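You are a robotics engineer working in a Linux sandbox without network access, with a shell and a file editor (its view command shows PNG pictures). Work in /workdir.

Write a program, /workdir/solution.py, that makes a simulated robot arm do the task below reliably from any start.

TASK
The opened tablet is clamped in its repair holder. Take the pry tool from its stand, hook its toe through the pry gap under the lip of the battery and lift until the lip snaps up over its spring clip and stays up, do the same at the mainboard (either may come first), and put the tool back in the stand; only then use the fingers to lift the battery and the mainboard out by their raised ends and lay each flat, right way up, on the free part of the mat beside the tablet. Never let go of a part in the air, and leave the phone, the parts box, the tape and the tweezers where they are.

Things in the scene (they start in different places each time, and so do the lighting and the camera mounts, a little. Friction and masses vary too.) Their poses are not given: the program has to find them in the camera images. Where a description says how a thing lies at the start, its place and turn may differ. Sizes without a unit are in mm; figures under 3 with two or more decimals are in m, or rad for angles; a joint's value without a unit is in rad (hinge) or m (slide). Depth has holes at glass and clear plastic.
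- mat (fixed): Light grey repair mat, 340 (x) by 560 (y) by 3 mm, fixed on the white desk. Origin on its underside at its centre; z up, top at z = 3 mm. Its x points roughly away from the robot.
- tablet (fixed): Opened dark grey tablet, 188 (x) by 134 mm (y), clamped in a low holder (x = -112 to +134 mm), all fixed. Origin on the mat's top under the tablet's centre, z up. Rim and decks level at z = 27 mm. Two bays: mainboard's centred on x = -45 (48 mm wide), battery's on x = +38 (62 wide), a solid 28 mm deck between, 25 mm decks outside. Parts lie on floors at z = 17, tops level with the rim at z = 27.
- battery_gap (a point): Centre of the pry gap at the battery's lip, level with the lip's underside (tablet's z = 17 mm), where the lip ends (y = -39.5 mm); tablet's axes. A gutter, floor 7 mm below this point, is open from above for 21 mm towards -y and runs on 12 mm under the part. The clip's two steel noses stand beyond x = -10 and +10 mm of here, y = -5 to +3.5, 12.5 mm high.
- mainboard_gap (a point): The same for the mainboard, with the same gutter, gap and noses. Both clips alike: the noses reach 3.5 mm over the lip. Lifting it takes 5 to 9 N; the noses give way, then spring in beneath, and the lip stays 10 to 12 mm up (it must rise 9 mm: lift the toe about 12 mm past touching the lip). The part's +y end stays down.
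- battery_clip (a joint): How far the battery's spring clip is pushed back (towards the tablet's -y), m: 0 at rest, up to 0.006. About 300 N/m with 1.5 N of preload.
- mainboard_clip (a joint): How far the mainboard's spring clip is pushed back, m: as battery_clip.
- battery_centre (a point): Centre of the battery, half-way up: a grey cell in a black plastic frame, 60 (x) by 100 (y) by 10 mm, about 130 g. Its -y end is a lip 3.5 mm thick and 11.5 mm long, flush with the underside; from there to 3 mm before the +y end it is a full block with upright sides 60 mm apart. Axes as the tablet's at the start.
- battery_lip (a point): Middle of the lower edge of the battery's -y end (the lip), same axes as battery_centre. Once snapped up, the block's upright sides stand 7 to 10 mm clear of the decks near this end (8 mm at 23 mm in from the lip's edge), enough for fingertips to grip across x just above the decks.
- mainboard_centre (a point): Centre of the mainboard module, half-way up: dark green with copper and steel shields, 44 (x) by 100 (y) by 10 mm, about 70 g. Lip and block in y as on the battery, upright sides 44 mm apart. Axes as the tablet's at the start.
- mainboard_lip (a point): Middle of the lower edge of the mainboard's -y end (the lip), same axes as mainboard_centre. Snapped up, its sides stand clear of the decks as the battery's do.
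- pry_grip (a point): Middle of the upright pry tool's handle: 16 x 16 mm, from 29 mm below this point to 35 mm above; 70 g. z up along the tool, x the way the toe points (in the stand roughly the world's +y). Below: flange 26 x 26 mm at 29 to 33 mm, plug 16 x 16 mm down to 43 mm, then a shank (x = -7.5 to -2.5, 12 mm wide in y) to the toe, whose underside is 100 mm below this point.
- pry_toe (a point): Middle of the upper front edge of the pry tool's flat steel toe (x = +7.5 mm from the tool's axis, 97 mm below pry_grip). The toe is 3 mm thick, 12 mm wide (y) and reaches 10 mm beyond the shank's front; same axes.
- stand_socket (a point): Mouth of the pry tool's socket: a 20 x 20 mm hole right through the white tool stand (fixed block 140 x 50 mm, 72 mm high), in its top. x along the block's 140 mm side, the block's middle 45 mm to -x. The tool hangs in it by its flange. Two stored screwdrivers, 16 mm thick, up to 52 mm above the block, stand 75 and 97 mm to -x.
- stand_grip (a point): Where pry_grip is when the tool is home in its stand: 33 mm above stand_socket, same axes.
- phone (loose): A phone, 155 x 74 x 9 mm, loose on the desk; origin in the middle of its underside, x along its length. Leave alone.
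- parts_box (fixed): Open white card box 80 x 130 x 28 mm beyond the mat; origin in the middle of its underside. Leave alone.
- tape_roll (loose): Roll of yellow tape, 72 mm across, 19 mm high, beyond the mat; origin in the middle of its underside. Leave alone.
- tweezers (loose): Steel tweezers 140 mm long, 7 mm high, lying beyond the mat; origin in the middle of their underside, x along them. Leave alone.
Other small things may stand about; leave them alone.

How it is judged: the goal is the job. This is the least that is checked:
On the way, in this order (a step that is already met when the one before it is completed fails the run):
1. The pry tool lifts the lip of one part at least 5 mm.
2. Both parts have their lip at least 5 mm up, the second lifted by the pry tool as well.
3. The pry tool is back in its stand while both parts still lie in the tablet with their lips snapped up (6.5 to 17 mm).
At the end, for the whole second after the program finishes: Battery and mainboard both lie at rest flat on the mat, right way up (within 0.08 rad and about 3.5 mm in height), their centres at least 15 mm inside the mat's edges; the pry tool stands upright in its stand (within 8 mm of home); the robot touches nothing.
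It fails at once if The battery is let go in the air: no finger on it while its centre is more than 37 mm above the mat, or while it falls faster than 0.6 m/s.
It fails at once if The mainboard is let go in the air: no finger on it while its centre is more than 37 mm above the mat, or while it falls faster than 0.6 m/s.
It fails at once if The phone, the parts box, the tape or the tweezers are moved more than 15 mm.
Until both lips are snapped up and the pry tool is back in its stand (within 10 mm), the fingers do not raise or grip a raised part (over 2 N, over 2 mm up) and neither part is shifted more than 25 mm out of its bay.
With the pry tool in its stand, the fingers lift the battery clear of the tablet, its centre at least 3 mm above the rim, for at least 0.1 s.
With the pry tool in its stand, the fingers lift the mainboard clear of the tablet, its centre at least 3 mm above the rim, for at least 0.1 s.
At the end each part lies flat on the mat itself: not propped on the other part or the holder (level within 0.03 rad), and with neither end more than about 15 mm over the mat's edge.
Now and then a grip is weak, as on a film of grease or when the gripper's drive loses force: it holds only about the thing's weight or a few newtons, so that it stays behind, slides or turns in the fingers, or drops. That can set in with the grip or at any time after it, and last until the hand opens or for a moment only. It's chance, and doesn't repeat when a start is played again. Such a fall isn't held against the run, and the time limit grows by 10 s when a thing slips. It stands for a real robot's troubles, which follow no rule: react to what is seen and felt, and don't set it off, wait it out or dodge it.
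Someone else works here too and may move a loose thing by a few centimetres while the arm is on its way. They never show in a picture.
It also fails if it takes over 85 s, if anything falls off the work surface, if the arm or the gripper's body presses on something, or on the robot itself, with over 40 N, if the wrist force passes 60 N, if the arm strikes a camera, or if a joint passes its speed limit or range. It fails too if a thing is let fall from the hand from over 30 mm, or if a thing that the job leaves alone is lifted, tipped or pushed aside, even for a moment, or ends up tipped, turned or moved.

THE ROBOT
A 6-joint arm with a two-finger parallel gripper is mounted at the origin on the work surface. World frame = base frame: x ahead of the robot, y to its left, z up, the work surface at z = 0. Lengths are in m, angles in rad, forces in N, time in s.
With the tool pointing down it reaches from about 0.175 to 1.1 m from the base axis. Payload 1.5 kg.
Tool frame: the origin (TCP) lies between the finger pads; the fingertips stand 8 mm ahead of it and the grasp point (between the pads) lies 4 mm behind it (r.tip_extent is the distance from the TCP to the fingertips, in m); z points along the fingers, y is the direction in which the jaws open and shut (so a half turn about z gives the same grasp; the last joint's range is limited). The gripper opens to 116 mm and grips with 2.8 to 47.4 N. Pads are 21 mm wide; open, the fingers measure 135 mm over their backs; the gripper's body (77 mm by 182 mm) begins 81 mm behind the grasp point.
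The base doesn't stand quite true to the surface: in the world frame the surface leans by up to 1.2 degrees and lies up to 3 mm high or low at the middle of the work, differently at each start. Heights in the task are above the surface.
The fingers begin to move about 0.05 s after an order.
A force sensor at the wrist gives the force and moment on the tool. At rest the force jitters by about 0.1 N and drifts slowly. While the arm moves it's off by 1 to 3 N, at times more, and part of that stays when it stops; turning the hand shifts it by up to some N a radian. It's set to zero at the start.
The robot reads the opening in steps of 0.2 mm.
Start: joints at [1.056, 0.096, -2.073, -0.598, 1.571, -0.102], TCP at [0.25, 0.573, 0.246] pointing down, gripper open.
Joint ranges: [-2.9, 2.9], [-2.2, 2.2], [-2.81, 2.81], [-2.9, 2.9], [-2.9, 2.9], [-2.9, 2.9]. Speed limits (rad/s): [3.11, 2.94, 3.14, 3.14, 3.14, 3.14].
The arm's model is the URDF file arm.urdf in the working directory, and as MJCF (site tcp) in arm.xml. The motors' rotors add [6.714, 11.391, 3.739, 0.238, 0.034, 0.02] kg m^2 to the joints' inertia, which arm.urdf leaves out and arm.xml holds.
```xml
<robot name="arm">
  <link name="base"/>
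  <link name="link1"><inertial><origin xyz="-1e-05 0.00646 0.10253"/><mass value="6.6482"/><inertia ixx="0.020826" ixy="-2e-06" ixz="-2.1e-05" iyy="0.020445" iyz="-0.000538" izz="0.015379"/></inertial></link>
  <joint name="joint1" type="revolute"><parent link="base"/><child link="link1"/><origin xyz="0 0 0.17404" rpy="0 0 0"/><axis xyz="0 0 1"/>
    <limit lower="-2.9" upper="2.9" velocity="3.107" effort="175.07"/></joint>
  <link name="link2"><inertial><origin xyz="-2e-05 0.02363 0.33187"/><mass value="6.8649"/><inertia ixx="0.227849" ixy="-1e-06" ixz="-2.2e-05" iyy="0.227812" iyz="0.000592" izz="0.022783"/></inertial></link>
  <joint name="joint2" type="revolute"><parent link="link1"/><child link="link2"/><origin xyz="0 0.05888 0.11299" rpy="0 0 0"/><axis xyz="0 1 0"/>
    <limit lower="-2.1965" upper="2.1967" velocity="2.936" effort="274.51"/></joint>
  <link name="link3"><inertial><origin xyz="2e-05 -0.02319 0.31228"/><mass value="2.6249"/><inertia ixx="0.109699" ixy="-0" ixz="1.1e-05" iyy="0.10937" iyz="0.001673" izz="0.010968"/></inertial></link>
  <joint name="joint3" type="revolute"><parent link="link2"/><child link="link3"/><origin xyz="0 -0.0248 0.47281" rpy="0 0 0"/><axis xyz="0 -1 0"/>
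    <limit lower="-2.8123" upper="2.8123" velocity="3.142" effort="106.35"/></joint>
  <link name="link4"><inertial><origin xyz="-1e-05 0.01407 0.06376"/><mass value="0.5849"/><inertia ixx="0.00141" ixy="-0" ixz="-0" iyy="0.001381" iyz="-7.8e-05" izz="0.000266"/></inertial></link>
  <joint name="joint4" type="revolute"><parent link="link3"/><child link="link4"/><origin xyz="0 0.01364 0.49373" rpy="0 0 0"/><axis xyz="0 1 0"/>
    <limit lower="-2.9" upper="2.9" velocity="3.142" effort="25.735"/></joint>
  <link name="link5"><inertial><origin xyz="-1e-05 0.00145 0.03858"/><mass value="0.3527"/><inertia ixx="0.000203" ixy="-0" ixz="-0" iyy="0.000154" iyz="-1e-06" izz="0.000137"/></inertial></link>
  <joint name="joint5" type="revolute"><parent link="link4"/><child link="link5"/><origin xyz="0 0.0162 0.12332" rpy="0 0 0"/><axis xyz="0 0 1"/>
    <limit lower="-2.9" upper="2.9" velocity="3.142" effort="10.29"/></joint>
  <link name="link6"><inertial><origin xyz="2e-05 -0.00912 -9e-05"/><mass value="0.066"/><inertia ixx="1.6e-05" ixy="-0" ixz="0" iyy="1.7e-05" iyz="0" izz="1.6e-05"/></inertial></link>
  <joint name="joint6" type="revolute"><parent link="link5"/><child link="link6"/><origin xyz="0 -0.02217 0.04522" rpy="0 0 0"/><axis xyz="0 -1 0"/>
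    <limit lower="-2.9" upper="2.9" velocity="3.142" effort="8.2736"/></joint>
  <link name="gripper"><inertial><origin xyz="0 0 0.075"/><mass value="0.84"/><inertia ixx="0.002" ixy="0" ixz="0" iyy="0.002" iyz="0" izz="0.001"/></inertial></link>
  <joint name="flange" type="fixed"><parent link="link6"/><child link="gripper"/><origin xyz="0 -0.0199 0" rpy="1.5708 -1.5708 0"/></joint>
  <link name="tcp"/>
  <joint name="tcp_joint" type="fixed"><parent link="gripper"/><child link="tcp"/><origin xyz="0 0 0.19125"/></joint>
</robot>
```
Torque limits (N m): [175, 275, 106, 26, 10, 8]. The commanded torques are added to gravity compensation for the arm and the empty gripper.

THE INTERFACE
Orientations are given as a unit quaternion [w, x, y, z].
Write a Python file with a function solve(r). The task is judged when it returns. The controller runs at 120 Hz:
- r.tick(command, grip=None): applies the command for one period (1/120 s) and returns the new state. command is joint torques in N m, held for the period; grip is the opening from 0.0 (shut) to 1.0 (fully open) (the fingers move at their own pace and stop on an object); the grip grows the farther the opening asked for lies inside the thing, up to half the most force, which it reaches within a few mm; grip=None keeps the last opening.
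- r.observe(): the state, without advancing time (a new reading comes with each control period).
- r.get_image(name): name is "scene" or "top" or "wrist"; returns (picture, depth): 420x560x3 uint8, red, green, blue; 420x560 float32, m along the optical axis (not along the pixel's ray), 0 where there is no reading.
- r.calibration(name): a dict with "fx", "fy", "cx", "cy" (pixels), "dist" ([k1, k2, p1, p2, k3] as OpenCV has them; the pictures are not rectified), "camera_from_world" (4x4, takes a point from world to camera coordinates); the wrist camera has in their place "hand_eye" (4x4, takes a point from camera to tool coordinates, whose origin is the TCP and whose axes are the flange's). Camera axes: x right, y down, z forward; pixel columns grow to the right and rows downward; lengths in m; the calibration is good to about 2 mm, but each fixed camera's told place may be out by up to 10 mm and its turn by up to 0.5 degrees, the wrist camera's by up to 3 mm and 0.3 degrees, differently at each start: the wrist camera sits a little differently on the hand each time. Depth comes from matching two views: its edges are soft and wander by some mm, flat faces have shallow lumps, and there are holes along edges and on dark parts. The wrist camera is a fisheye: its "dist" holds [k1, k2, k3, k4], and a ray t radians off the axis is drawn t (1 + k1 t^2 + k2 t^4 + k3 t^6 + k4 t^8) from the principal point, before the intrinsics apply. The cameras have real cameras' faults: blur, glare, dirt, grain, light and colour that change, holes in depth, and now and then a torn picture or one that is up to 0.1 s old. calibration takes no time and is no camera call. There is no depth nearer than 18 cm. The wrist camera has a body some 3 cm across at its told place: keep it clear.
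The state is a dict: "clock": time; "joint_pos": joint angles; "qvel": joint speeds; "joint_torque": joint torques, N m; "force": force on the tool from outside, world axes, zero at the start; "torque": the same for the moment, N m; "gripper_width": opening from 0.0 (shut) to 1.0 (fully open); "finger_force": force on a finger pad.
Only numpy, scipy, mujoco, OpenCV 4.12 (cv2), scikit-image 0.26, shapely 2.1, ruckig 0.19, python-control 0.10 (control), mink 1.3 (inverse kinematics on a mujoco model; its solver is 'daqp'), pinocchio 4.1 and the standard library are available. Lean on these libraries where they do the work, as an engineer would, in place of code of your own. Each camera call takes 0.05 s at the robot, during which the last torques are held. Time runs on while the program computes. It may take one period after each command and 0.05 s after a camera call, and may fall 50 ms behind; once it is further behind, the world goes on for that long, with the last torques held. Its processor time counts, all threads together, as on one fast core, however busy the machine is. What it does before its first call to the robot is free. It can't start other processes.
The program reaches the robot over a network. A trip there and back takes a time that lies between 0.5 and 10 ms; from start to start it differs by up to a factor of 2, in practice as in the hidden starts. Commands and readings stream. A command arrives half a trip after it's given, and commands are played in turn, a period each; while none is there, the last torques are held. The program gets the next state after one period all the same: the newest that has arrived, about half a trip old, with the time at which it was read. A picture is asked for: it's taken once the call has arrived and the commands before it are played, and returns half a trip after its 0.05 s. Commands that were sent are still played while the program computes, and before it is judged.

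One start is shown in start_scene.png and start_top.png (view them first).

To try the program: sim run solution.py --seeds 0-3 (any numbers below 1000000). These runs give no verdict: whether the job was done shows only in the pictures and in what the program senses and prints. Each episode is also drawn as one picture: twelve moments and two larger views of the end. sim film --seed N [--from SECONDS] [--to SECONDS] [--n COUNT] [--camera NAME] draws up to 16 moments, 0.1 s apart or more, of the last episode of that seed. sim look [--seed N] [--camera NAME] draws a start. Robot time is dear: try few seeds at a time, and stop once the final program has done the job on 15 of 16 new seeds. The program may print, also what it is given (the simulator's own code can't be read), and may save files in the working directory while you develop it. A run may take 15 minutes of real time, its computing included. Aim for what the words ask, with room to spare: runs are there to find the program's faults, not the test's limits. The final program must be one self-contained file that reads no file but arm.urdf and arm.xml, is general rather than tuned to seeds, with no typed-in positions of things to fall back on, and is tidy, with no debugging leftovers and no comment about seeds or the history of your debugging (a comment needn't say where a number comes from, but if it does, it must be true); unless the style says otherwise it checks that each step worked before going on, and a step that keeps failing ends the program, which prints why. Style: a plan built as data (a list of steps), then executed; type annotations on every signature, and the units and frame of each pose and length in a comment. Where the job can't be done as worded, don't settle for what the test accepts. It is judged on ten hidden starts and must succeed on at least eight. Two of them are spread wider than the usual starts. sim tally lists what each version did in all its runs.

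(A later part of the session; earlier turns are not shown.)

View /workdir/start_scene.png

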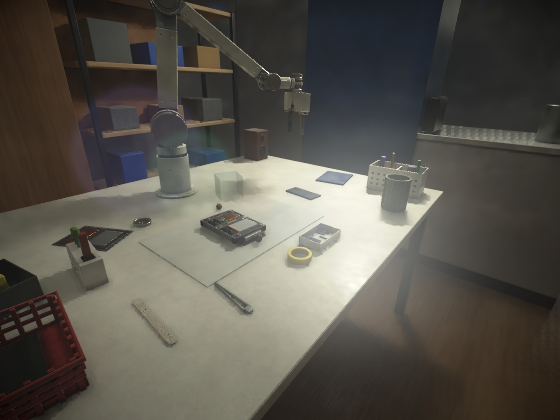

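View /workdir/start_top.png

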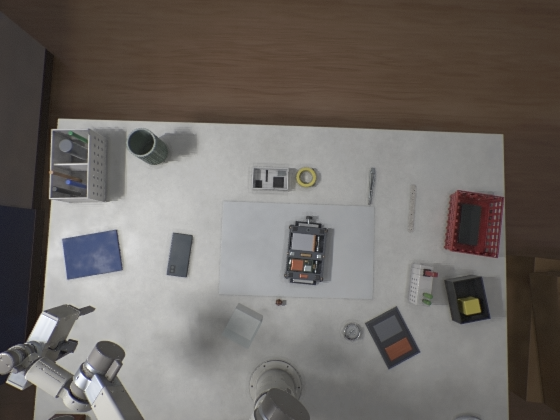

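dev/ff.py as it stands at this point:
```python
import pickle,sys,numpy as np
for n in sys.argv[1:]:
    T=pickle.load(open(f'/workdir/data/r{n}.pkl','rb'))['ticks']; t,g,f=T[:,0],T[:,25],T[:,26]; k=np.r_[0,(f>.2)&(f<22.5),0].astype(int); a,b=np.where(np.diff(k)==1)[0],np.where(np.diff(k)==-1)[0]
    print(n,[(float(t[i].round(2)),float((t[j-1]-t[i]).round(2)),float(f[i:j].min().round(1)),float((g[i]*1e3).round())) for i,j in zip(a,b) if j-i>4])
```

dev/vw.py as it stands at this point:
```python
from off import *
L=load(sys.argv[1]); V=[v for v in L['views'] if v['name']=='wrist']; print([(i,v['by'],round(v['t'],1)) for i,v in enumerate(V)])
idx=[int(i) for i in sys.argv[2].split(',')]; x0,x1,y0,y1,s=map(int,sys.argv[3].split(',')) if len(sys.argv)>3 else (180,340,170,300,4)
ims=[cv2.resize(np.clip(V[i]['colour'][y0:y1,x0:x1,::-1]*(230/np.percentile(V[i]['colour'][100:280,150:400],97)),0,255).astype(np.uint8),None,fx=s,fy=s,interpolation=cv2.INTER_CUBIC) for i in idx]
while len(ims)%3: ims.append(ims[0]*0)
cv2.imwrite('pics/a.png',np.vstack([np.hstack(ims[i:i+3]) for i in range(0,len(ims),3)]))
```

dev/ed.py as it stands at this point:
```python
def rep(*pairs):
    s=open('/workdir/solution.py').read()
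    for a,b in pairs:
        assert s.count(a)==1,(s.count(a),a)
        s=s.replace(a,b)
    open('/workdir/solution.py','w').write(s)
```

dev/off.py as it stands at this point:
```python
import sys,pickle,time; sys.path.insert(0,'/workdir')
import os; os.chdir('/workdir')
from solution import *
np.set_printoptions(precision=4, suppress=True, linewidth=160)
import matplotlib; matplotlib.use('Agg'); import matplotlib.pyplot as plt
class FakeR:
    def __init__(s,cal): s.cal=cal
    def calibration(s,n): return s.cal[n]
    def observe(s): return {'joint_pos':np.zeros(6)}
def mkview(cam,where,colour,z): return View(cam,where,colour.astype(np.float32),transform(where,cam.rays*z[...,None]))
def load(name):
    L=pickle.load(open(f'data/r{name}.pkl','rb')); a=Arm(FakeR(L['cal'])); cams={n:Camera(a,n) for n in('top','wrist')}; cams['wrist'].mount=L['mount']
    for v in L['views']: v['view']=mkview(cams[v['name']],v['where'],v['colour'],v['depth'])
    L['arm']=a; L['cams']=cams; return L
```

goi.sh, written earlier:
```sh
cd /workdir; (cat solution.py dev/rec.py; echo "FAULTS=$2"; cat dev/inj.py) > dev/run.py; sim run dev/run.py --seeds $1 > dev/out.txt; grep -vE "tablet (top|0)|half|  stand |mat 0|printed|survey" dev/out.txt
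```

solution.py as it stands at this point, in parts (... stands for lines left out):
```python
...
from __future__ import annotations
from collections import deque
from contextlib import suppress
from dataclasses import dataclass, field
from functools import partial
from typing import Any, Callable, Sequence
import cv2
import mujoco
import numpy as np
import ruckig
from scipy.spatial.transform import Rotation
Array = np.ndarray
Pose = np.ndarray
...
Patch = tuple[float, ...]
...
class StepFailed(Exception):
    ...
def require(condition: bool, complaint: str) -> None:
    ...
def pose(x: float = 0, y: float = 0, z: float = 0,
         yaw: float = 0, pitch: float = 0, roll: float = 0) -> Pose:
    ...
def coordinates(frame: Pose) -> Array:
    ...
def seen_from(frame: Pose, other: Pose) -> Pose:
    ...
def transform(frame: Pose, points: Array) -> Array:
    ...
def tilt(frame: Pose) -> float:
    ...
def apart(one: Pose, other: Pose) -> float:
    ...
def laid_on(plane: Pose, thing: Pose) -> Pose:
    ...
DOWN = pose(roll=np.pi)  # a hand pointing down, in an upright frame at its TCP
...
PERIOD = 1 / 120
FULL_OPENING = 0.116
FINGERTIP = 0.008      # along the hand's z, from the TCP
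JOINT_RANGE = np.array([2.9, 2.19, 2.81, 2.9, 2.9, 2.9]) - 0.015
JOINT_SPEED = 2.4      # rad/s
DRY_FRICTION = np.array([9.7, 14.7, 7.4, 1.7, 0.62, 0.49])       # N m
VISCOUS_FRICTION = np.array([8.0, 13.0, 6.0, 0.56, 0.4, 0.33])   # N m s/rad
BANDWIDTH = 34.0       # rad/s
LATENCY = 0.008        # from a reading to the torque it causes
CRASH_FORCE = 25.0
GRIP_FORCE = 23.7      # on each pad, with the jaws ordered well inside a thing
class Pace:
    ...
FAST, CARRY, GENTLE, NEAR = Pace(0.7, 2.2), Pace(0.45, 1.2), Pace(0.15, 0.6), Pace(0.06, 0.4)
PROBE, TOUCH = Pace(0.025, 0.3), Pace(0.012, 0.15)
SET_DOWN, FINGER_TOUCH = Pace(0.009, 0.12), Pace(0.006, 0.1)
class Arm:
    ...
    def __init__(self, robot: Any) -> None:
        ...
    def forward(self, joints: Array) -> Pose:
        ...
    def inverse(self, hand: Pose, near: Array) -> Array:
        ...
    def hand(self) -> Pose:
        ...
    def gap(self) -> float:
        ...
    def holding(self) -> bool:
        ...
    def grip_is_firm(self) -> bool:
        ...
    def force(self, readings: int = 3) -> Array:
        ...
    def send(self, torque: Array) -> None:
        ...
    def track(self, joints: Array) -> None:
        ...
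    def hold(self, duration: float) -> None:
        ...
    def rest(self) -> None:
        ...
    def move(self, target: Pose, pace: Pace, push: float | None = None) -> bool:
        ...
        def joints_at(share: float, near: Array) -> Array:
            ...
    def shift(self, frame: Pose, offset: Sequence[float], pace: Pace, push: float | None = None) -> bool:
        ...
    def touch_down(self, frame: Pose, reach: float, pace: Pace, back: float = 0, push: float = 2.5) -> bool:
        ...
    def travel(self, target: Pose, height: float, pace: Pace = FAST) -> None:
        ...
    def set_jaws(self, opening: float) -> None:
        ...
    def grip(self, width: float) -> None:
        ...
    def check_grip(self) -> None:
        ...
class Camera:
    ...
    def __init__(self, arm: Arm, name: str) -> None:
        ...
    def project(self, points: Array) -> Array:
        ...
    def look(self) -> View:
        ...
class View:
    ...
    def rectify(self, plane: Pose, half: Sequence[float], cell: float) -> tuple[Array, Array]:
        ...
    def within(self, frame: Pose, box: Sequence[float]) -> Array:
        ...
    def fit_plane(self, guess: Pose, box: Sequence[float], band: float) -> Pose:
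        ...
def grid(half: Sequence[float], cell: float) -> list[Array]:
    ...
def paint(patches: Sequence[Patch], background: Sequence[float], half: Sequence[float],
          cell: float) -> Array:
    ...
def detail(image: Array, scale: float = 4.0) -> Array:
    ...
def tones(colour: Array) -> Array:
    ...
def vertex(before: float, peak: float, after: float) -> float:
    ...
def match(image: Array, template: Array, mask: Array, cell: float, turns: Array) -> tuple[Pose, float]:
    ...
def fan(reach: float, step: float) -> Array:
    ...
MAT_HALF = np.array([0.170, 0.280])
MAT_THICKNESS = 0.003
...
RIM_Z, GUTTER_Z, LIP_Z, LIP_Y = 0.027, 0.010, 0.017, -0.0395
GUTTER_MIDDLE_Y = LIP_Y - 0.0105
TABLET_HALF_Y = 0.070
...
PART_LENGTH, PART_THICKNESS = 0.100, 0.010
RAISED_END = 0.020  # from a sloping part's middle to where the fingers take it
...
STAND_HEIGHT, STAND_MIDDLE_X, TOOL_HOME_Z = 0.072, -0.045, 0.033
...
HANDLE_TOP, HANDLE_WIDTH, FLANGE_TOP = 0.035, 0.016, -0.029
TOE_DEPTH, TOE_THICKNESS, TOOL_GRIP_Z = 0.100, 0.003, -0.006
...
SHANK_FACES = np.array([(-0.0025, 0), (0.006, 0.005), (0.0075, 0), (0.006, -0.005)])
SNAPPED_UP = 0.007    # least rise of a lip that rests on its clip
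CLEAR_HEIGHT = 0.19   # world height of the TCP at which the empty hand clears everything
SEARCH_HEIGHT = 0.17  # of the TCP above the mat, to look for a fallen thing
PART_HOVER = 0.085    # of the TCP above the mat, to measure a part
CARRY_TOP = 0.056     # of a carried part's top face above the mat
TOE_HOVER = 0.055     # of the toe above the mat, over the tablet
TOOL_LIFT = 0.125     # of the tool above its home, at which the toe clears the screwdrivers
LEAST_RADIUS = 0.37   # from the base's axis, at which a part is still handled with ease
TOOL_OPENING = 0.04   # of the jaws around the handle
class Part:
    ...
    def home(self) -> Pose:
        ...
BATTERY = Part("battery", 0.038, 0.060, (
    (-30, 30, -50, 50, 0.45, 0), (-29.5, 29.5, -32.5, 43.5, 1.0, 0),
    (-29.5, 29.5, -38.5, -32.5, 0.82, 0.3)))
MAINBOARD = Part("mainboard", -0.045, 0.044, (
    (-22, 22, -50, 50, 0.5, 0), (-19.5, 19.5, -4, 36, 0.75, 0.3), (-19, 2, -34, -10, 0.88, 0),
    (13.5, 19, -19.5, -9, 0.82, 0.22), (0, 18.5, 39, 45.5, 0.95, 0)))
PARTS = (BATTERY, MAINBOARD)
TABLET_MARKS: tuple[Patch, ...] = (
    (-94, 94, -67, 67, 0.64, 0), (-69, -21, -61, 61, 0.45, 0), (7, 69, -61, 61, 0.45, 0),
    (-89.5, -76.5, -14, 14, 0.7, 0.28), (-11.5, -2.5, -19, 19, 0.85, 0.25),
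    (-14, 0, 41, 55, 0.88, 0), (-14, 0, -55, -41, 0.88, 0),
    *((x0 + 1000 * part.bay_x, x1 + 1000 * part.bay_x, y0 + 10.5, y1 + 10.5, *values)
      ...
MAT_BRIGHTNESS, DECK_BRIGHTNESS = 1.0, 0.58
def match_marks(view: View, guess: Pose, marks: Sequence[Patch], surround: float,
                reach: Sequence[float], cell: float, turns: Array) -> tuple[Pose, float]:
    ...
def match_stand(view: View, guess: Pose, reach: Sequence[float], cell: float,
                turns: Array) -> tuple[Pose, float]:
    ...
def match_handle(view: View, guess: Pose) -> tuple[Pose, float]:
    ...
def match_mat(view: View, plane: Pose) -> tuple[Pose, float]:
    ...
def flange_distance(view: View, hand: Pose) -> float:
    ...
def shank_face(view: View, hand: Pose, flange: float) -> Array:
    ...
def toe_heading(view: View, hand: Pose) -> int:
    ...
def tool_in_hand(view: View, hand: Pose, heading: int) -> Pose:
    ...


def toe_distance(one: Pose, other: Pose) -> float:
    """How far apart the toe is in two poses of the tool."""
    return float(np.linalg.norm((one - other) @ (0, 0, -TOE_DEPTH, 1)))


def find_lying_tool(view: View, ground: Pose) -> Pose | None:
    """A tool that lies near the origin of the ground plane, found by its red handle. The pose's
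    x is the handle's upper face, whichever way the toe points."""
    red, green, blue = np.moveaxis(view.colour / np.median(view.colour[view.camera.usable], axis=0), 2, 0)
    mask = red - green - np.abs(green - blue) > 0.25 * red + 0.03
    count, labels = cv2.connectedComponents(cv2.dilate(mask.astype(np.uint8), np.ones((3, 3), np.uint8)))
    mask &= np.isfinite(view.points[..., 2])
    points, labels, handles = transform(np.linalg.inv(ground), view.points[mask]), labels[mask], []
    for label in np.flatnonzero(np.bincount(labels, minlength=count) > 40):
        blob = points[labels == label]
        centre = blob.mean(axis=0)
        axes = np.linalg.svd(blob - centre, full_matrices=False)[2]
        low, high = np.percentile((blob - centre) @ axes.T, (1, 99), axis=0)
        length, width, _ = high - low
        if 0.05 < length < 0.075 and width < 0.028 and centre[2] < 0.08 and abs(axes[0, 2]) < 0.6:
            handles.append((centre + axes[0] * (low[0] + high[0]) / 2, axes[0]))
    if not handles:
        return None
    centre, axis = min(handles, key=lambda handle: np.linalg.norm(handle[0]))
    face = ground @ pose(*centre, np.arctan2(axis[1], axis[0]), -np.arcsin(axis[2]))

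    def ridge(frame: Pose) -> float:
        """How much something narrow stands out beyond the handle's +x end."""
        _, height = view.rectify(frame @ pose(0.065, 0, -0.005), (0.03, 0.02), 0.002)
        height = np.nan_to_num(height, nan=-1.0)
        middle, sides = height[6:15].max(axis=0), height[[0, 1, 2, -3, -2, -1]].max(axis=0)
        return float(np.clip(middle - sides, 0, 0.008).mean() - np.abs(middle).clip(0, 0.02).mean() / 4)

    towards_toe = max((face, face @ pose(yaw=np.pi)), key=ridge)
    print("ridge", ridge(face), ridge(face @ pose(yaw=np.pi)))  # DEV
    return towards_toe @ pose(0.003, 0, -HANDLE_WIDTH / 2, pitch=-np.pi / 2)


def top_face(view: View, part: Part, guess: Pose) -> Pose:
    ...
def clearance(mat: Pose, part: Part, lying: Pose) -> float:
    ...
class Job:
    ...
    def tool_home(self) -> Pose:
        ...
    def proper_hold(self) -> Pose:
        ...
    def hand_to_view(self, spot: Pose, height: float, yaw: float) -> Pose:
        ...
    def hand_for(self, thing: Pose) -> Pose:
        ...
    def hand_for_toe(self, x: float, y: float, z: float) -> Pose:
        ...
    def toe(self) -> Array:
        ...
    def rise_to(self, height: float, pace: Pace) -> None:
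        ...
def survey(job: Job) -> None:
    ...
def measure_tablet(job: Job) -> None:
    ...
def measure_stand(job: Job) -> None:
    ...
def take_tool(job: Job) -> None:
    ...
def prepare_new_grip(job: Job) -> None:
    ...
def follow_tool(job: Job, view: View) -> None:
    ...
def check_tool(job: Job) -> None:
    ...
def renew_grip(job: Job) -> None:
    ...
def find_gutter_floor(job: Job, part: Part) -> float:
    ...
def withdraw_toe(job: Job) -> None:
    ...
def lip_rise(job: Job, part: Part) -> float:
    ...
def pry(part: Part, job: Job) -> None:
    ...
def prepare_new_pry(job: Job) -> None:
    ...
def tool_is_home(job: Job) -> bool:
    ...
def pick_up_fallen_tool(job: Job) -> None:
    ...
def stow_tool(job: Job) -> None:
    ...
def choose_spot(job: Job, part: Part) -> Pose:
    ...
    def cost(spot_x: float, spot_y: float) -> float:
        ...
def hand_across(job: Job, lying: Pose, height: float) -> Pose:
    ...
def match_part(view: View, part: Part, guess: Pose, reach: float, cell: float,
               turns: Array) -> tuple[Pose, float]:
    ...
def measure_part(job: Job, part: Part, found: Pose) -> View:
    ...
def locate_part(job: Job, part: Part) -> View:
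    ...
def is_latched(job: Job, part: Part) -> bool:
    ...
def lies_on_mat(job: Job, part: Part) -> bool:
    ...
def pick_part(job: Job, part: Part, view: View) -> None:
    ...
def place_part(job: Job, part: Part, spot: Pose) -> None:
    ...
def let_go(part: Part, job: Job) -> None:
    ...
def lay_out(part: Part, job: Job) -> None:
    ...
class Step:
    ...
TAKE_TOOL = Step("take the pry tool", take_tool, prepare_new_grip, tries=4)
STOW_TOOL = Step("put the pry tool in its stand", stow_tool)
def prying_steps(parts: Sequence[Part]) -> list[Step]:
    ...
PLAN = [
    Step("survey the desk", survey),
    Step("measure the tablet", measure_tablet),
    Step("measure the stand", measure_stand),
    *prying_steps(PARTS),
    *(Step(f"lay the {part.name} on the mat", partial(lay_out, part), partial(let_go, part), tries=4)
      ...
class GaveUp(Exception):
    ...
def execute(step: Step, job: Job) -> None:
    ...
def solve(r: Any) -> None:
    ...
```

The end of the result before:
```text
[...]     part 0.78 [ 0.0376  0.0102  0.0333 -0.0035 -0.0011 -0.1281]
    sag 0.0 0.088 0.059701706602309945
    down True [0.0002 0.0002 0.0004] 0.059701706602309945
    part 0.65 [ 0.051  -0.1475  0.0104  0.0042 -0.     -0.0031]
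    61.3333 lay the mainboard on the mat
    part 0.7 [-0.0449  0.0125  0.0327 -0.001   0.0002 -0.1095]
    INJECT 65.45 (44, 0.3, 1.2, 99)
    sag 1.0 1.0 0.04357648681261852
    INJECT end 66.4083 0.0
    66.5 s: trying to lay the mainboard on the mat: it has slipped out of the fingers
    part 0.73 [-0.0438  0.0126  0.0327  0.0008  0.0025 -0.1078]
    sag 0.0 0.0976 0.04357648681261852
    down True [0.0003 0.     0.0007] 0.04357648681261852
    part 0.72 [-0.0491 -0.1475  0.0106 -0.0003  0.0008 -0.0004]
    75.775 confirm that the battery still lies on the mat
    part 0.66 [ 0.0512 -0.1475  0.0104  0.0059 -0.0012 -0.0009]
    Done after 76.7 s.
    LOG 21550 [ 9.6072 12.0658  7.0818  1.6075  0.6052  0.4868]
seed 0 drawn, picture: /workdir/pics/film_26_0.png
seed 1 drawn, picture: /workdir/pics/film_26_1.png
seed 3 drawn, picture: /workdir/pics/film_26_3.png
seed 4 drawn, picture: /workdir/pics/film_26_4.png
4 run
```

```bash
cd /workdir/dev; bash goi.sh 5-8 "{'43889':[(16,.2,0,.75),(60,1.3,0,.12),(44,1.25,0,.12)],'10506':[(16,1.95,0,.25)],'35542':[(60,1.33,0,.12),(44,1.32,0,.12)],'29224':[(16,19.6,0,.25)]}" | grep -vE "floor|^    in|spot|ground|deck|hold|lip"
```

```text
seed 5: ran (87.7 s, 2.68 s of it while the program computed)
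  peaks (forces smoothed over 0.04 s; joint_speed as a share of its limit): {'wrist_N': 14.56, 'joint_speed': 0.76}
    0.4 measure the tablet
    5.4 measure the stand
    9.4167 turn
    9.4167 take the pry tool
    INJECT 11.6333 (16, 0.2, 0, 0.75)
    INJECT end 12.3833 0.0
    toe 2
    17.4 s: trying to take the pry tool: the grip on the tool is weak
       near guard shift 21.525 2.4 2.5
    stow False [ 0.      0.0002 -0.0038] -4.021919781625402e-05
    toe 2
    26.2833 pry the battery up
    35.375 pry the mainboard up
    42.975 put the pry tool in its stand
    stow True [0.0001 0.0003 0.0001] -0.0004650458295339492
    50.5083 lay the battery on the mat
    part 0.82 [ 0.0374  0.0122  0.0324 -0.0021 -0.0004 -0.1068]
    sag 0.0 0.152 0.059701706602309945
    INJECT 56.6667 (60, 1.3, 0, 0.12)
    INJECT end 56.7833 0.0
    part 0.13 [ 0.0421 -0.0841  0.0355 -0.1068  0.0093  0.0938]
    search 0.8520786762237549 [ 0.045  -0.0668  0.032   0.0505  0.      0.    ]
    part 0.73 [ 0.0449 -0.0675  0.0372  0.0466 -0.0066  0.093 ]
    sag 0.0 0.2688 0.059701706602309945
    down True [ 0.     -0.0001  0.0021] 0.059701706602309945
    part 0.72 [ 0.0499 -0.1481  0.0102  0.0075 -0.0009 -0.0007]
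    68.35 lay the mainboard on the mat
    part 0.71 [-0.0453  0.0119  0.0327 -0.0021  0.0033 -0.1044]
    sag 0.0 0.0288 0.04357648681261852
    INJECT 73.3417 (44, 1.25, 0, 0.12)
    INJECT end 73.4583 0.02325306530110538
    part 0.16 [-0.0428 -0.0733  0.0004  0.0926 -0.0066  0.0128]
    search 0.6750964522361755 [-0.0455 -0.0255  0.032  -0.0769  0.      0.    ]
    part 0.67 [-0.0465 -0.0252  0.037  -0.0622 -0.0088 -0.1917]
    sag 0.0 0.0 0.04376845371487675
    down True [0.     0.0001 0.0047] 0.04376845371487675
    part 0.7 [-0.0604 -0.1477  0.0105  0.0018  0.0017  0.0019]
    85.175 confirm that the battery still lies on the mat
    part 0.72 [ 0.0498 -0.148   0.0102  0.0059 -0.0017 -0.0004]
    Done after 86.2 s.
    LOG 43889 [ 9.7266 13.164   6.9092  1.6857  0.5774  0.4824]
seed 6: ran (28.83 s, 1.1 s of it while the program computed)
  peaks (forces smoothed over 0.04 s; joint_speed as a share of its limit): {'wrist_N': 3.04, 'joint_speed': 0.76}
    0.4083 measure the tablet
    5.6667 measure the stand
    8.8583 turn
    8.8583 take the pry tool
    toe 2
    12.4833 pry the battery up
    INJECT 12.8167 (16, 1.95, 0, 0.25)
    INJECT end 13.0667 0.0
    17.5 s: trying to put the pry tool in its stand: the fallen tool is not to be seen
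    22.4 s: trying to put the pry tool in its stand: the fallen tool is not to be seen
    27.4 s: trying to put the pry tool in its stand: the fallen tool is not to be seen
    Stopped: could not put the pry tool in its stand: the fallen tool is not to be seen.
    LOG 10506 [10.1176 14.8899  7.3632  1.7287  0.5909  0.4685]
seed 7: ran (54.38 s, 1.42 s of it while the program computed)
  peaks (forces smoothed over 0.04 s; joint_speed as a share of its limit): {'wrist_N': 12.4, 'joint_speed': 0.77}
    0.4 measure the tablet
    5.3417 measure the stand
    8.5917 turn
    8.5917 take the pry tool
    toe 2
    12.2 pry the battery up
    21.2917 pry the mainboard up
    28.9083 put the pry tool in its stand
    stow True [0.     0.0002 0.0001] -0.0002244362135659199
    36.4417 lay the battery on the mat
    part 0.8 [ 0.038   0.0118  0.0326  0.0008 -0.0041 -0.1117]
    sag 0.0 0.0 0.059701706602309945
    INJECT 42.8333 (60, 1.33, 0, 0.12)
    INJECT end 42.95 0.000824047328933375
    part 0.73 [ 0.0412  0.131   0.0104  0.0807 -0.0012 -0.0035]
    44.725 lay the mainboard on the mat
    part 0.67 [-0.0449  0.0124  0.0328 -0.0012 -0.0019 -0.1091]
    sag 0.0 0.0 0.04357648681261852
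    INJECT 50.075 (44, 1.32, 0, 0.12)
    INJECT end 50.1917 0.0085094416863285
    part 0.77 [-0.0542  0.1307  0.0106  0.0499 -0.0009 -0.0051]
    51.9333 confirm that the battery still lies on the mat
    part 0.72 [ 0.041   0.1311  0.0104  0.0793 -0.0029 -0.0047]
    Done after 52.9 s.
    LOG 35542 [ 9.3552 15.1713  6.4969  1.7056  0.5964  0.4797]
seed 8: ran (60.2 s, 1.57 s of it while the program computed)
  peaks (forces smoothed over 0.04 s; joint_speed as a share of its limit): {'wrist_N': 10.26, 'joint_speed': 0.76}
    0.4 measure the tablet
    5.4333 measure the stand
    8.4167 turn
    8.4167 take the pry tool
    toe 2
    12.0417 pry the battery up
    16.4 s: the grip on the tool is weak; renewing it
    23.525 pry the mainboard up
    31.1583 put the pry tool in its stand
    INJECT 36.725 (16, 19.6, 0, 0.25)
    stow True [-0.0002  0.0001 -0.0001] -0.0003445949705153904
    INJECT end 36.85 0.10596293024718761
    38.1083 lay the battery on the mat
    part 0.78 [ 0.0376  0.0121  0.0324  0.0028 -0.0024 -0.1083]
    sag 0.0 0.0 0.059701706602309945
    down True [0.0002 0.0001 0.0004] 0.059701706602309945
    part 0.64 [ 0.0507 -0.1475  0.0101 -0.0042 -0.0034 -0.0001]
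    48.6417 lay the mainboard on the mat
    part 0.7 [-0.0454  0.0122  0.0326 -0.0005 -0.0014 -0.1059]
    sag 0.0 0.0 0.04357648681261852
    down True [0.0003 0.0001 0.0006] 0.04357648681261852
    part 0.74 [-0.0597 -0.1476  0.0104 -0.0011 -0.0023 -0.0006]
    57.75 confirm that the battery still lies on the mat
    part 0.62 [ 0.0507 -0.1477  0.0102 -0.0037 -0.0025 -0.0024]
    Done after 58.7 s.
    LOG 29224 [ 9.4273 12.6883  6.9813  1.6319  0.5905  0.4807]
seed 5 drawn, picture: /workdir/pics/film_30_5.png
seed 6 drawn, picture: /workdir/pics/film_30_6.png
seed 7 drawn, picture: /workdir/pics/film_30_7.png
seed 8 drawn, picture: /workdir/pics/film_30_8.png
4 run
```

```bash
cd /workdir; python dev/ff.py 43889 29224; python dev/vw.py 10506 4,5,6 100,460,40,300,2
```

View /workdir/pics/a.png

View /workdir/pics/film_30_6.png

```text
43889 [(15.94, 5.97, 13.7, 16.0), (54.9, 0.07, 2.2, 74.0), (63.22, 0.06, 0.8, 74.0), (67.32, 0.21, 0.2, 71.0), (71.62, 0.07, 2.1, 58.0), (73.4, 0.03, 1.0, 44.0), (80.25, 0.06, 0.4, 58.0), (84.05, 0.35, 0.3, 44.0)]
29224 [(12.67, 0.11, 5.6, 16.0), (43.03, 0.07, 1.3, 74.0), (52.17, 0.06, 1.9, 58.0)]
[(0, 'measure_tablet', 3.4), (1, 'measure_tablet', 5.7), (2, 'measure_stand', 8.2), (3, 'measure_stand', 8.9), (4, 'take_tool', 12.5), (5, 'pick_up_fallen_tool', 15.1), (6, 'pick_up_fallen_tool', 16.1), (7, 'pick_up_fallen_tool', 17.5), (8, 'tool_is_home', 18.9), (9, 'pick_up_fallen_tool', 19.8), (10, 'pick_up_fallen_tool', 21.1), (11, 'pick_up_fallen_tool', 22.4), (12, 'tool_is_home', 23.9), (13, 'pick_up_fallen_tool', 24.7), (14, 'pick_up_fallen_tool', 26.1), (15, 'pick_up_fallen_tool', 27.4)]
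```

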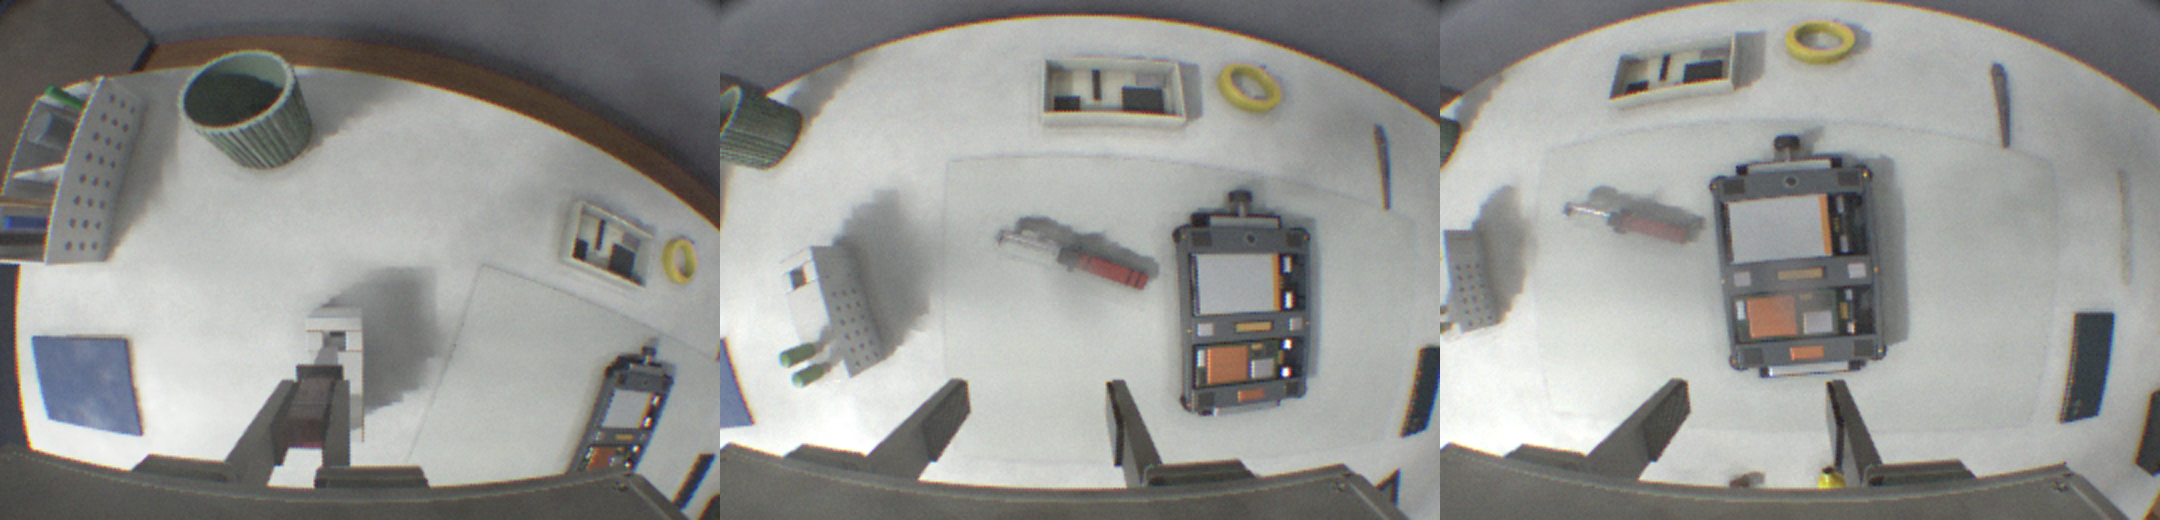

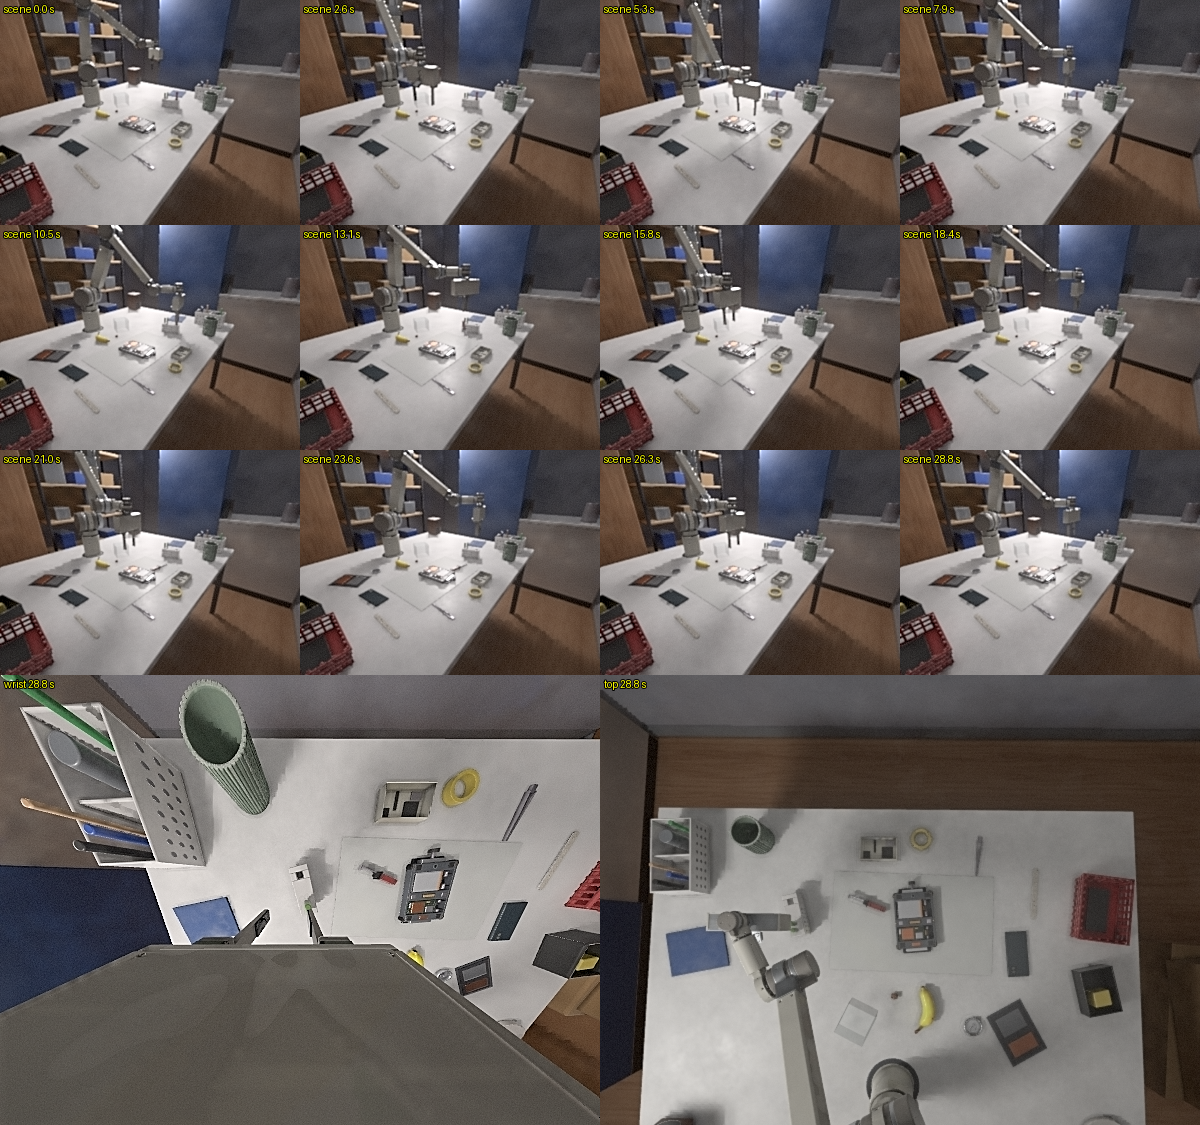

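```bash
cd /workdir/dev; python - <<'E'
from ed import rep
s=open('../solution.py').read()
a=s.index('def find_lying_tool('); b=s.index('    centre, axis = min(handles')
rep((s[a:b],'''def red_bars(view: View, ground: Pose, least_redness: float) -> list[tuple[Array, Array]]:
    """Centre and direction (ground frame) of each lying red thing of the handle's size."""
    colour = cv2.GaussianBlur(view.colour, (0, 0), 0.7) / np.median(view.colour[view.camera.usable], axis=0)
    red, green, blue = np.moveaxis(colour, 2, 0)
    mask = red - green - np.abs(green - blue) > least_redness
    _, labels = cv2.connectedComponents(cv2.dilate(mask.astype(np.uint8), np.ones((3, 3), np.uint8)))
    mask &= np.isfinite(view.points[..., 2])
    points, labels, bars = transform(np.linalg.inv(ground), view.points[mask]), labels[mask], []
    for label in np.flatnonzero(np.bincount(labels) > 60):
        blob = points[labels == label]
        blob = blob[blob[:, 2] > np.median(blob[:, 2]) - 0.006 - np.std(blob[:, 2])]
        centre = blob.mean(axis=0)
        axes = np.linalg.svd(blob - centre, full_matrices=False)[2]
        low, high = np.percentile((blob - centre) @ axes.T, (1, 99), axis=0)
        length, width, _ = high - low
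        if 0.053 < length < 0.072 and width < 0.026 and centre[2] < 0.08 and abs(axes[0, 2]) < 0.6:
            bars.append((centre + axes[0] * (low[0] + high[0]) / 2, axes[0]))
    return bars


def find_lying_tool(view: View, ground: Pose) -> Pose | None:
    """A tool that lies near the origin of the ground plane, found by its red handle, which haze
    may pale. The pose's x is the handle's upper face, whichever way the toe points."""
    handles = next(filter(None, (red_bars(view, ground, level) for level in (0.16, 0.1, 0.06, 0.035))), None)
    if handles is None:
        return None
'''))
E
cat > t6.py <<'E'
from off import *
L=load('10506'); tab=L['job']['tablet']
for v in L['views']:
    if v['by']=='pick_up_fallen_tool':
        print([[ (c.round(4).tolist()) for c,a in red_bars(v['view'],tab,l)] for l in (.16,.1,.06,.035)]); t=find_lying_tool(v['view'],tab); print(None if t is None else seen_from(tab,t)[:3,2:].T.ravel())
for n in ('35582','43889','29224','35542','90429','21550','20007'):
    L=load(n); print(n,[i for i,v in enumerate(L['views']) if v['name']=='wrist' and abs(v['gap']-.016)>.002 and find_lying_tool(v['view'],L['job']['tablet']) is not None])
E
python t6.py
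```

```text
[[[0.0539, 0.1242, 0.0173]], [[0.0544, 0.1255, 0.0168]], [[0.0549, 0.1266, 0.0167]], [[0.2291, 0.0815, 0.0066], [0.0552, 0.1271, 0.0165]]]
ridge -0.0028694828506559134 0.007095946930348873
[-0.4348 -0.8968 -0.0817  0.0555  0.1275  0.0095]
[[], [], [[0.0395, -0.0254, 0.0261], [0.0543, 0.1264, 0.0177]], [[0.0543, 0.1269, 0.0171]]]
ridge -0.0014024162665009499 -0.0024113734252750874
[ 0.9999  0.0118  0.0031  0.0366 -0.0254  0.0181]
[[], [], [], []]
None
[[], [], [], []]
None
[[], [[0.0548, 0.1261, 0.0184]], [[0.0403, -0.0261, 0.0253], [0.0543, 0.1266, 0.0177]], [[0.0396, -0.0259, 0.0254], [0.0541, 0.1267, 0.0172]]]
ridge -0.003197657410055399 0.007255228236317635
[-0.4135 -0.9066 -0.0843  0.0564  0.1294  0.0107]
[[], [], [], []]
None
[[], [], [], []]
None
[[], [[0.0549, 0.1254, 0.0183]], [[0.0547, 0.1268, 0.0177]], [[0.0392, -0.0265, 0.0253], [0.0544, 0.1265, 0.0173]]]
ridge -0.0034809664357453585 0.007251781411468983
[-0.388  -0.917  -0.093   0.0563  0.1289  0.0106]
[[], [], [], []]
None
ridge -0.0023115985095500946 -0.0018600550247356296
ridge -0.002616550773382187 -0.002992796478793025
35582 [1, 2]
ridge -0.0022591224405914545 -0.0010220935801044106
ridge -0.0025366961490362883 -0.0019844379276037216
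ridge -0.0025298588443547487 -0.0011675807181745768
ridge -0.004573462996631861 -0.004797474015504122
ridge -0.004728225991129875 -0.0046374560333788395
ridge -0.0020065954886376858 -0.003948504570871592
ridge 0.0008122880244627595 9.225483518093824e-05
ridge 0.00042940519051626325 -0.004854058381170034
ridge -0.004246348515152931 0.0010173444170504808
ridge -0.004251622594892979 0.001702872570604086
ridge -0.0013973948080092669 -0.003959054127335548
ridge 0.0009106382494792342 -7.275422103703022e-05
43889 [1, 2, 21, 23, 24, 25, 27, 31, 32, 33, 34, 35]
ridge -0.002934322925284505 -0.0021929782815277576
ridge -0.0025774810928851366 -0.0006408209446817636
ridge -0.004076228942722082 -0.002297339029610157
ridge 0.0004252427024766803 -0.003791286377236247
ridge 0.0005159267457202077 0.00019495224114507437
29224 [2, 18, 20, 23, 24]
ridge -0.0010816575959324837 -0.002827415941283107
ridge -0.002809293568134308 -0.0017562487628310919
ridge -0.002407622057944536 -0.0010858377208933234
ridge -0.0007524514803662896 -6.652181036770344e-05
ridge -0.0033717392943799496 -0.000987495295703411
ridge -0.003732740879058838 -0.0008537963731214404
ridge 0.00018247170373797417 -0.002810993930324912
ridge -1.8576625734567642e-05 -0.0003503223415464163
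35542 [1, 2, 15, 17, 18, 19, 20, 21]
ridge -0.002894963137805462 -0.0010900452034547925
ridge -0.001919297850690782 -0.002735017566010356
ridge -0.0029046032577753067 -0.001184923341497779
ridge -0.0002952051581814885 0.00010785221820697188
ridge 0.0011972666252404451 -0.0004409101093187928
90429 [1, 2, 20, 22, 26]
ridge -0.002638209378346801 -0.0014351541176438332
ridge -0.0019552847370505333 -0.002764654578641057
ridge -0.003101538633927703 -0.0010698669357225299
ridge -0.004148512147367001 -0.0015643247170373797
ridge 0.0007119692163541913 -0.00020906468853354454
ridge -0.002668978413566947 -0.003173586679622531
ridge -0.0028929368127137423 -0.0027543590404093266
ridge -0.003048909595236182 -0.0027671214193105698
ridge 0.00025748577900230885 -0.0028085748199373484
21550 [1, 2, 20, 22, 24, 25, 26, 28, 29]
ridge -0.0025573414750397205 -0.001209707697853446
ridge -0.003057231893762946 -0.0026435600593686104
ridge -0.0041420054621994495 0.000236056512221694
ridge -0.004123381804674864 -0.002548250835388899
ridge 0.0005322392098605633 -0.003437388688325882
ridge -0.0025932674761861563 -0.0025470666587352753
20007 [1, 2, 20, 22, 25, 26]
```

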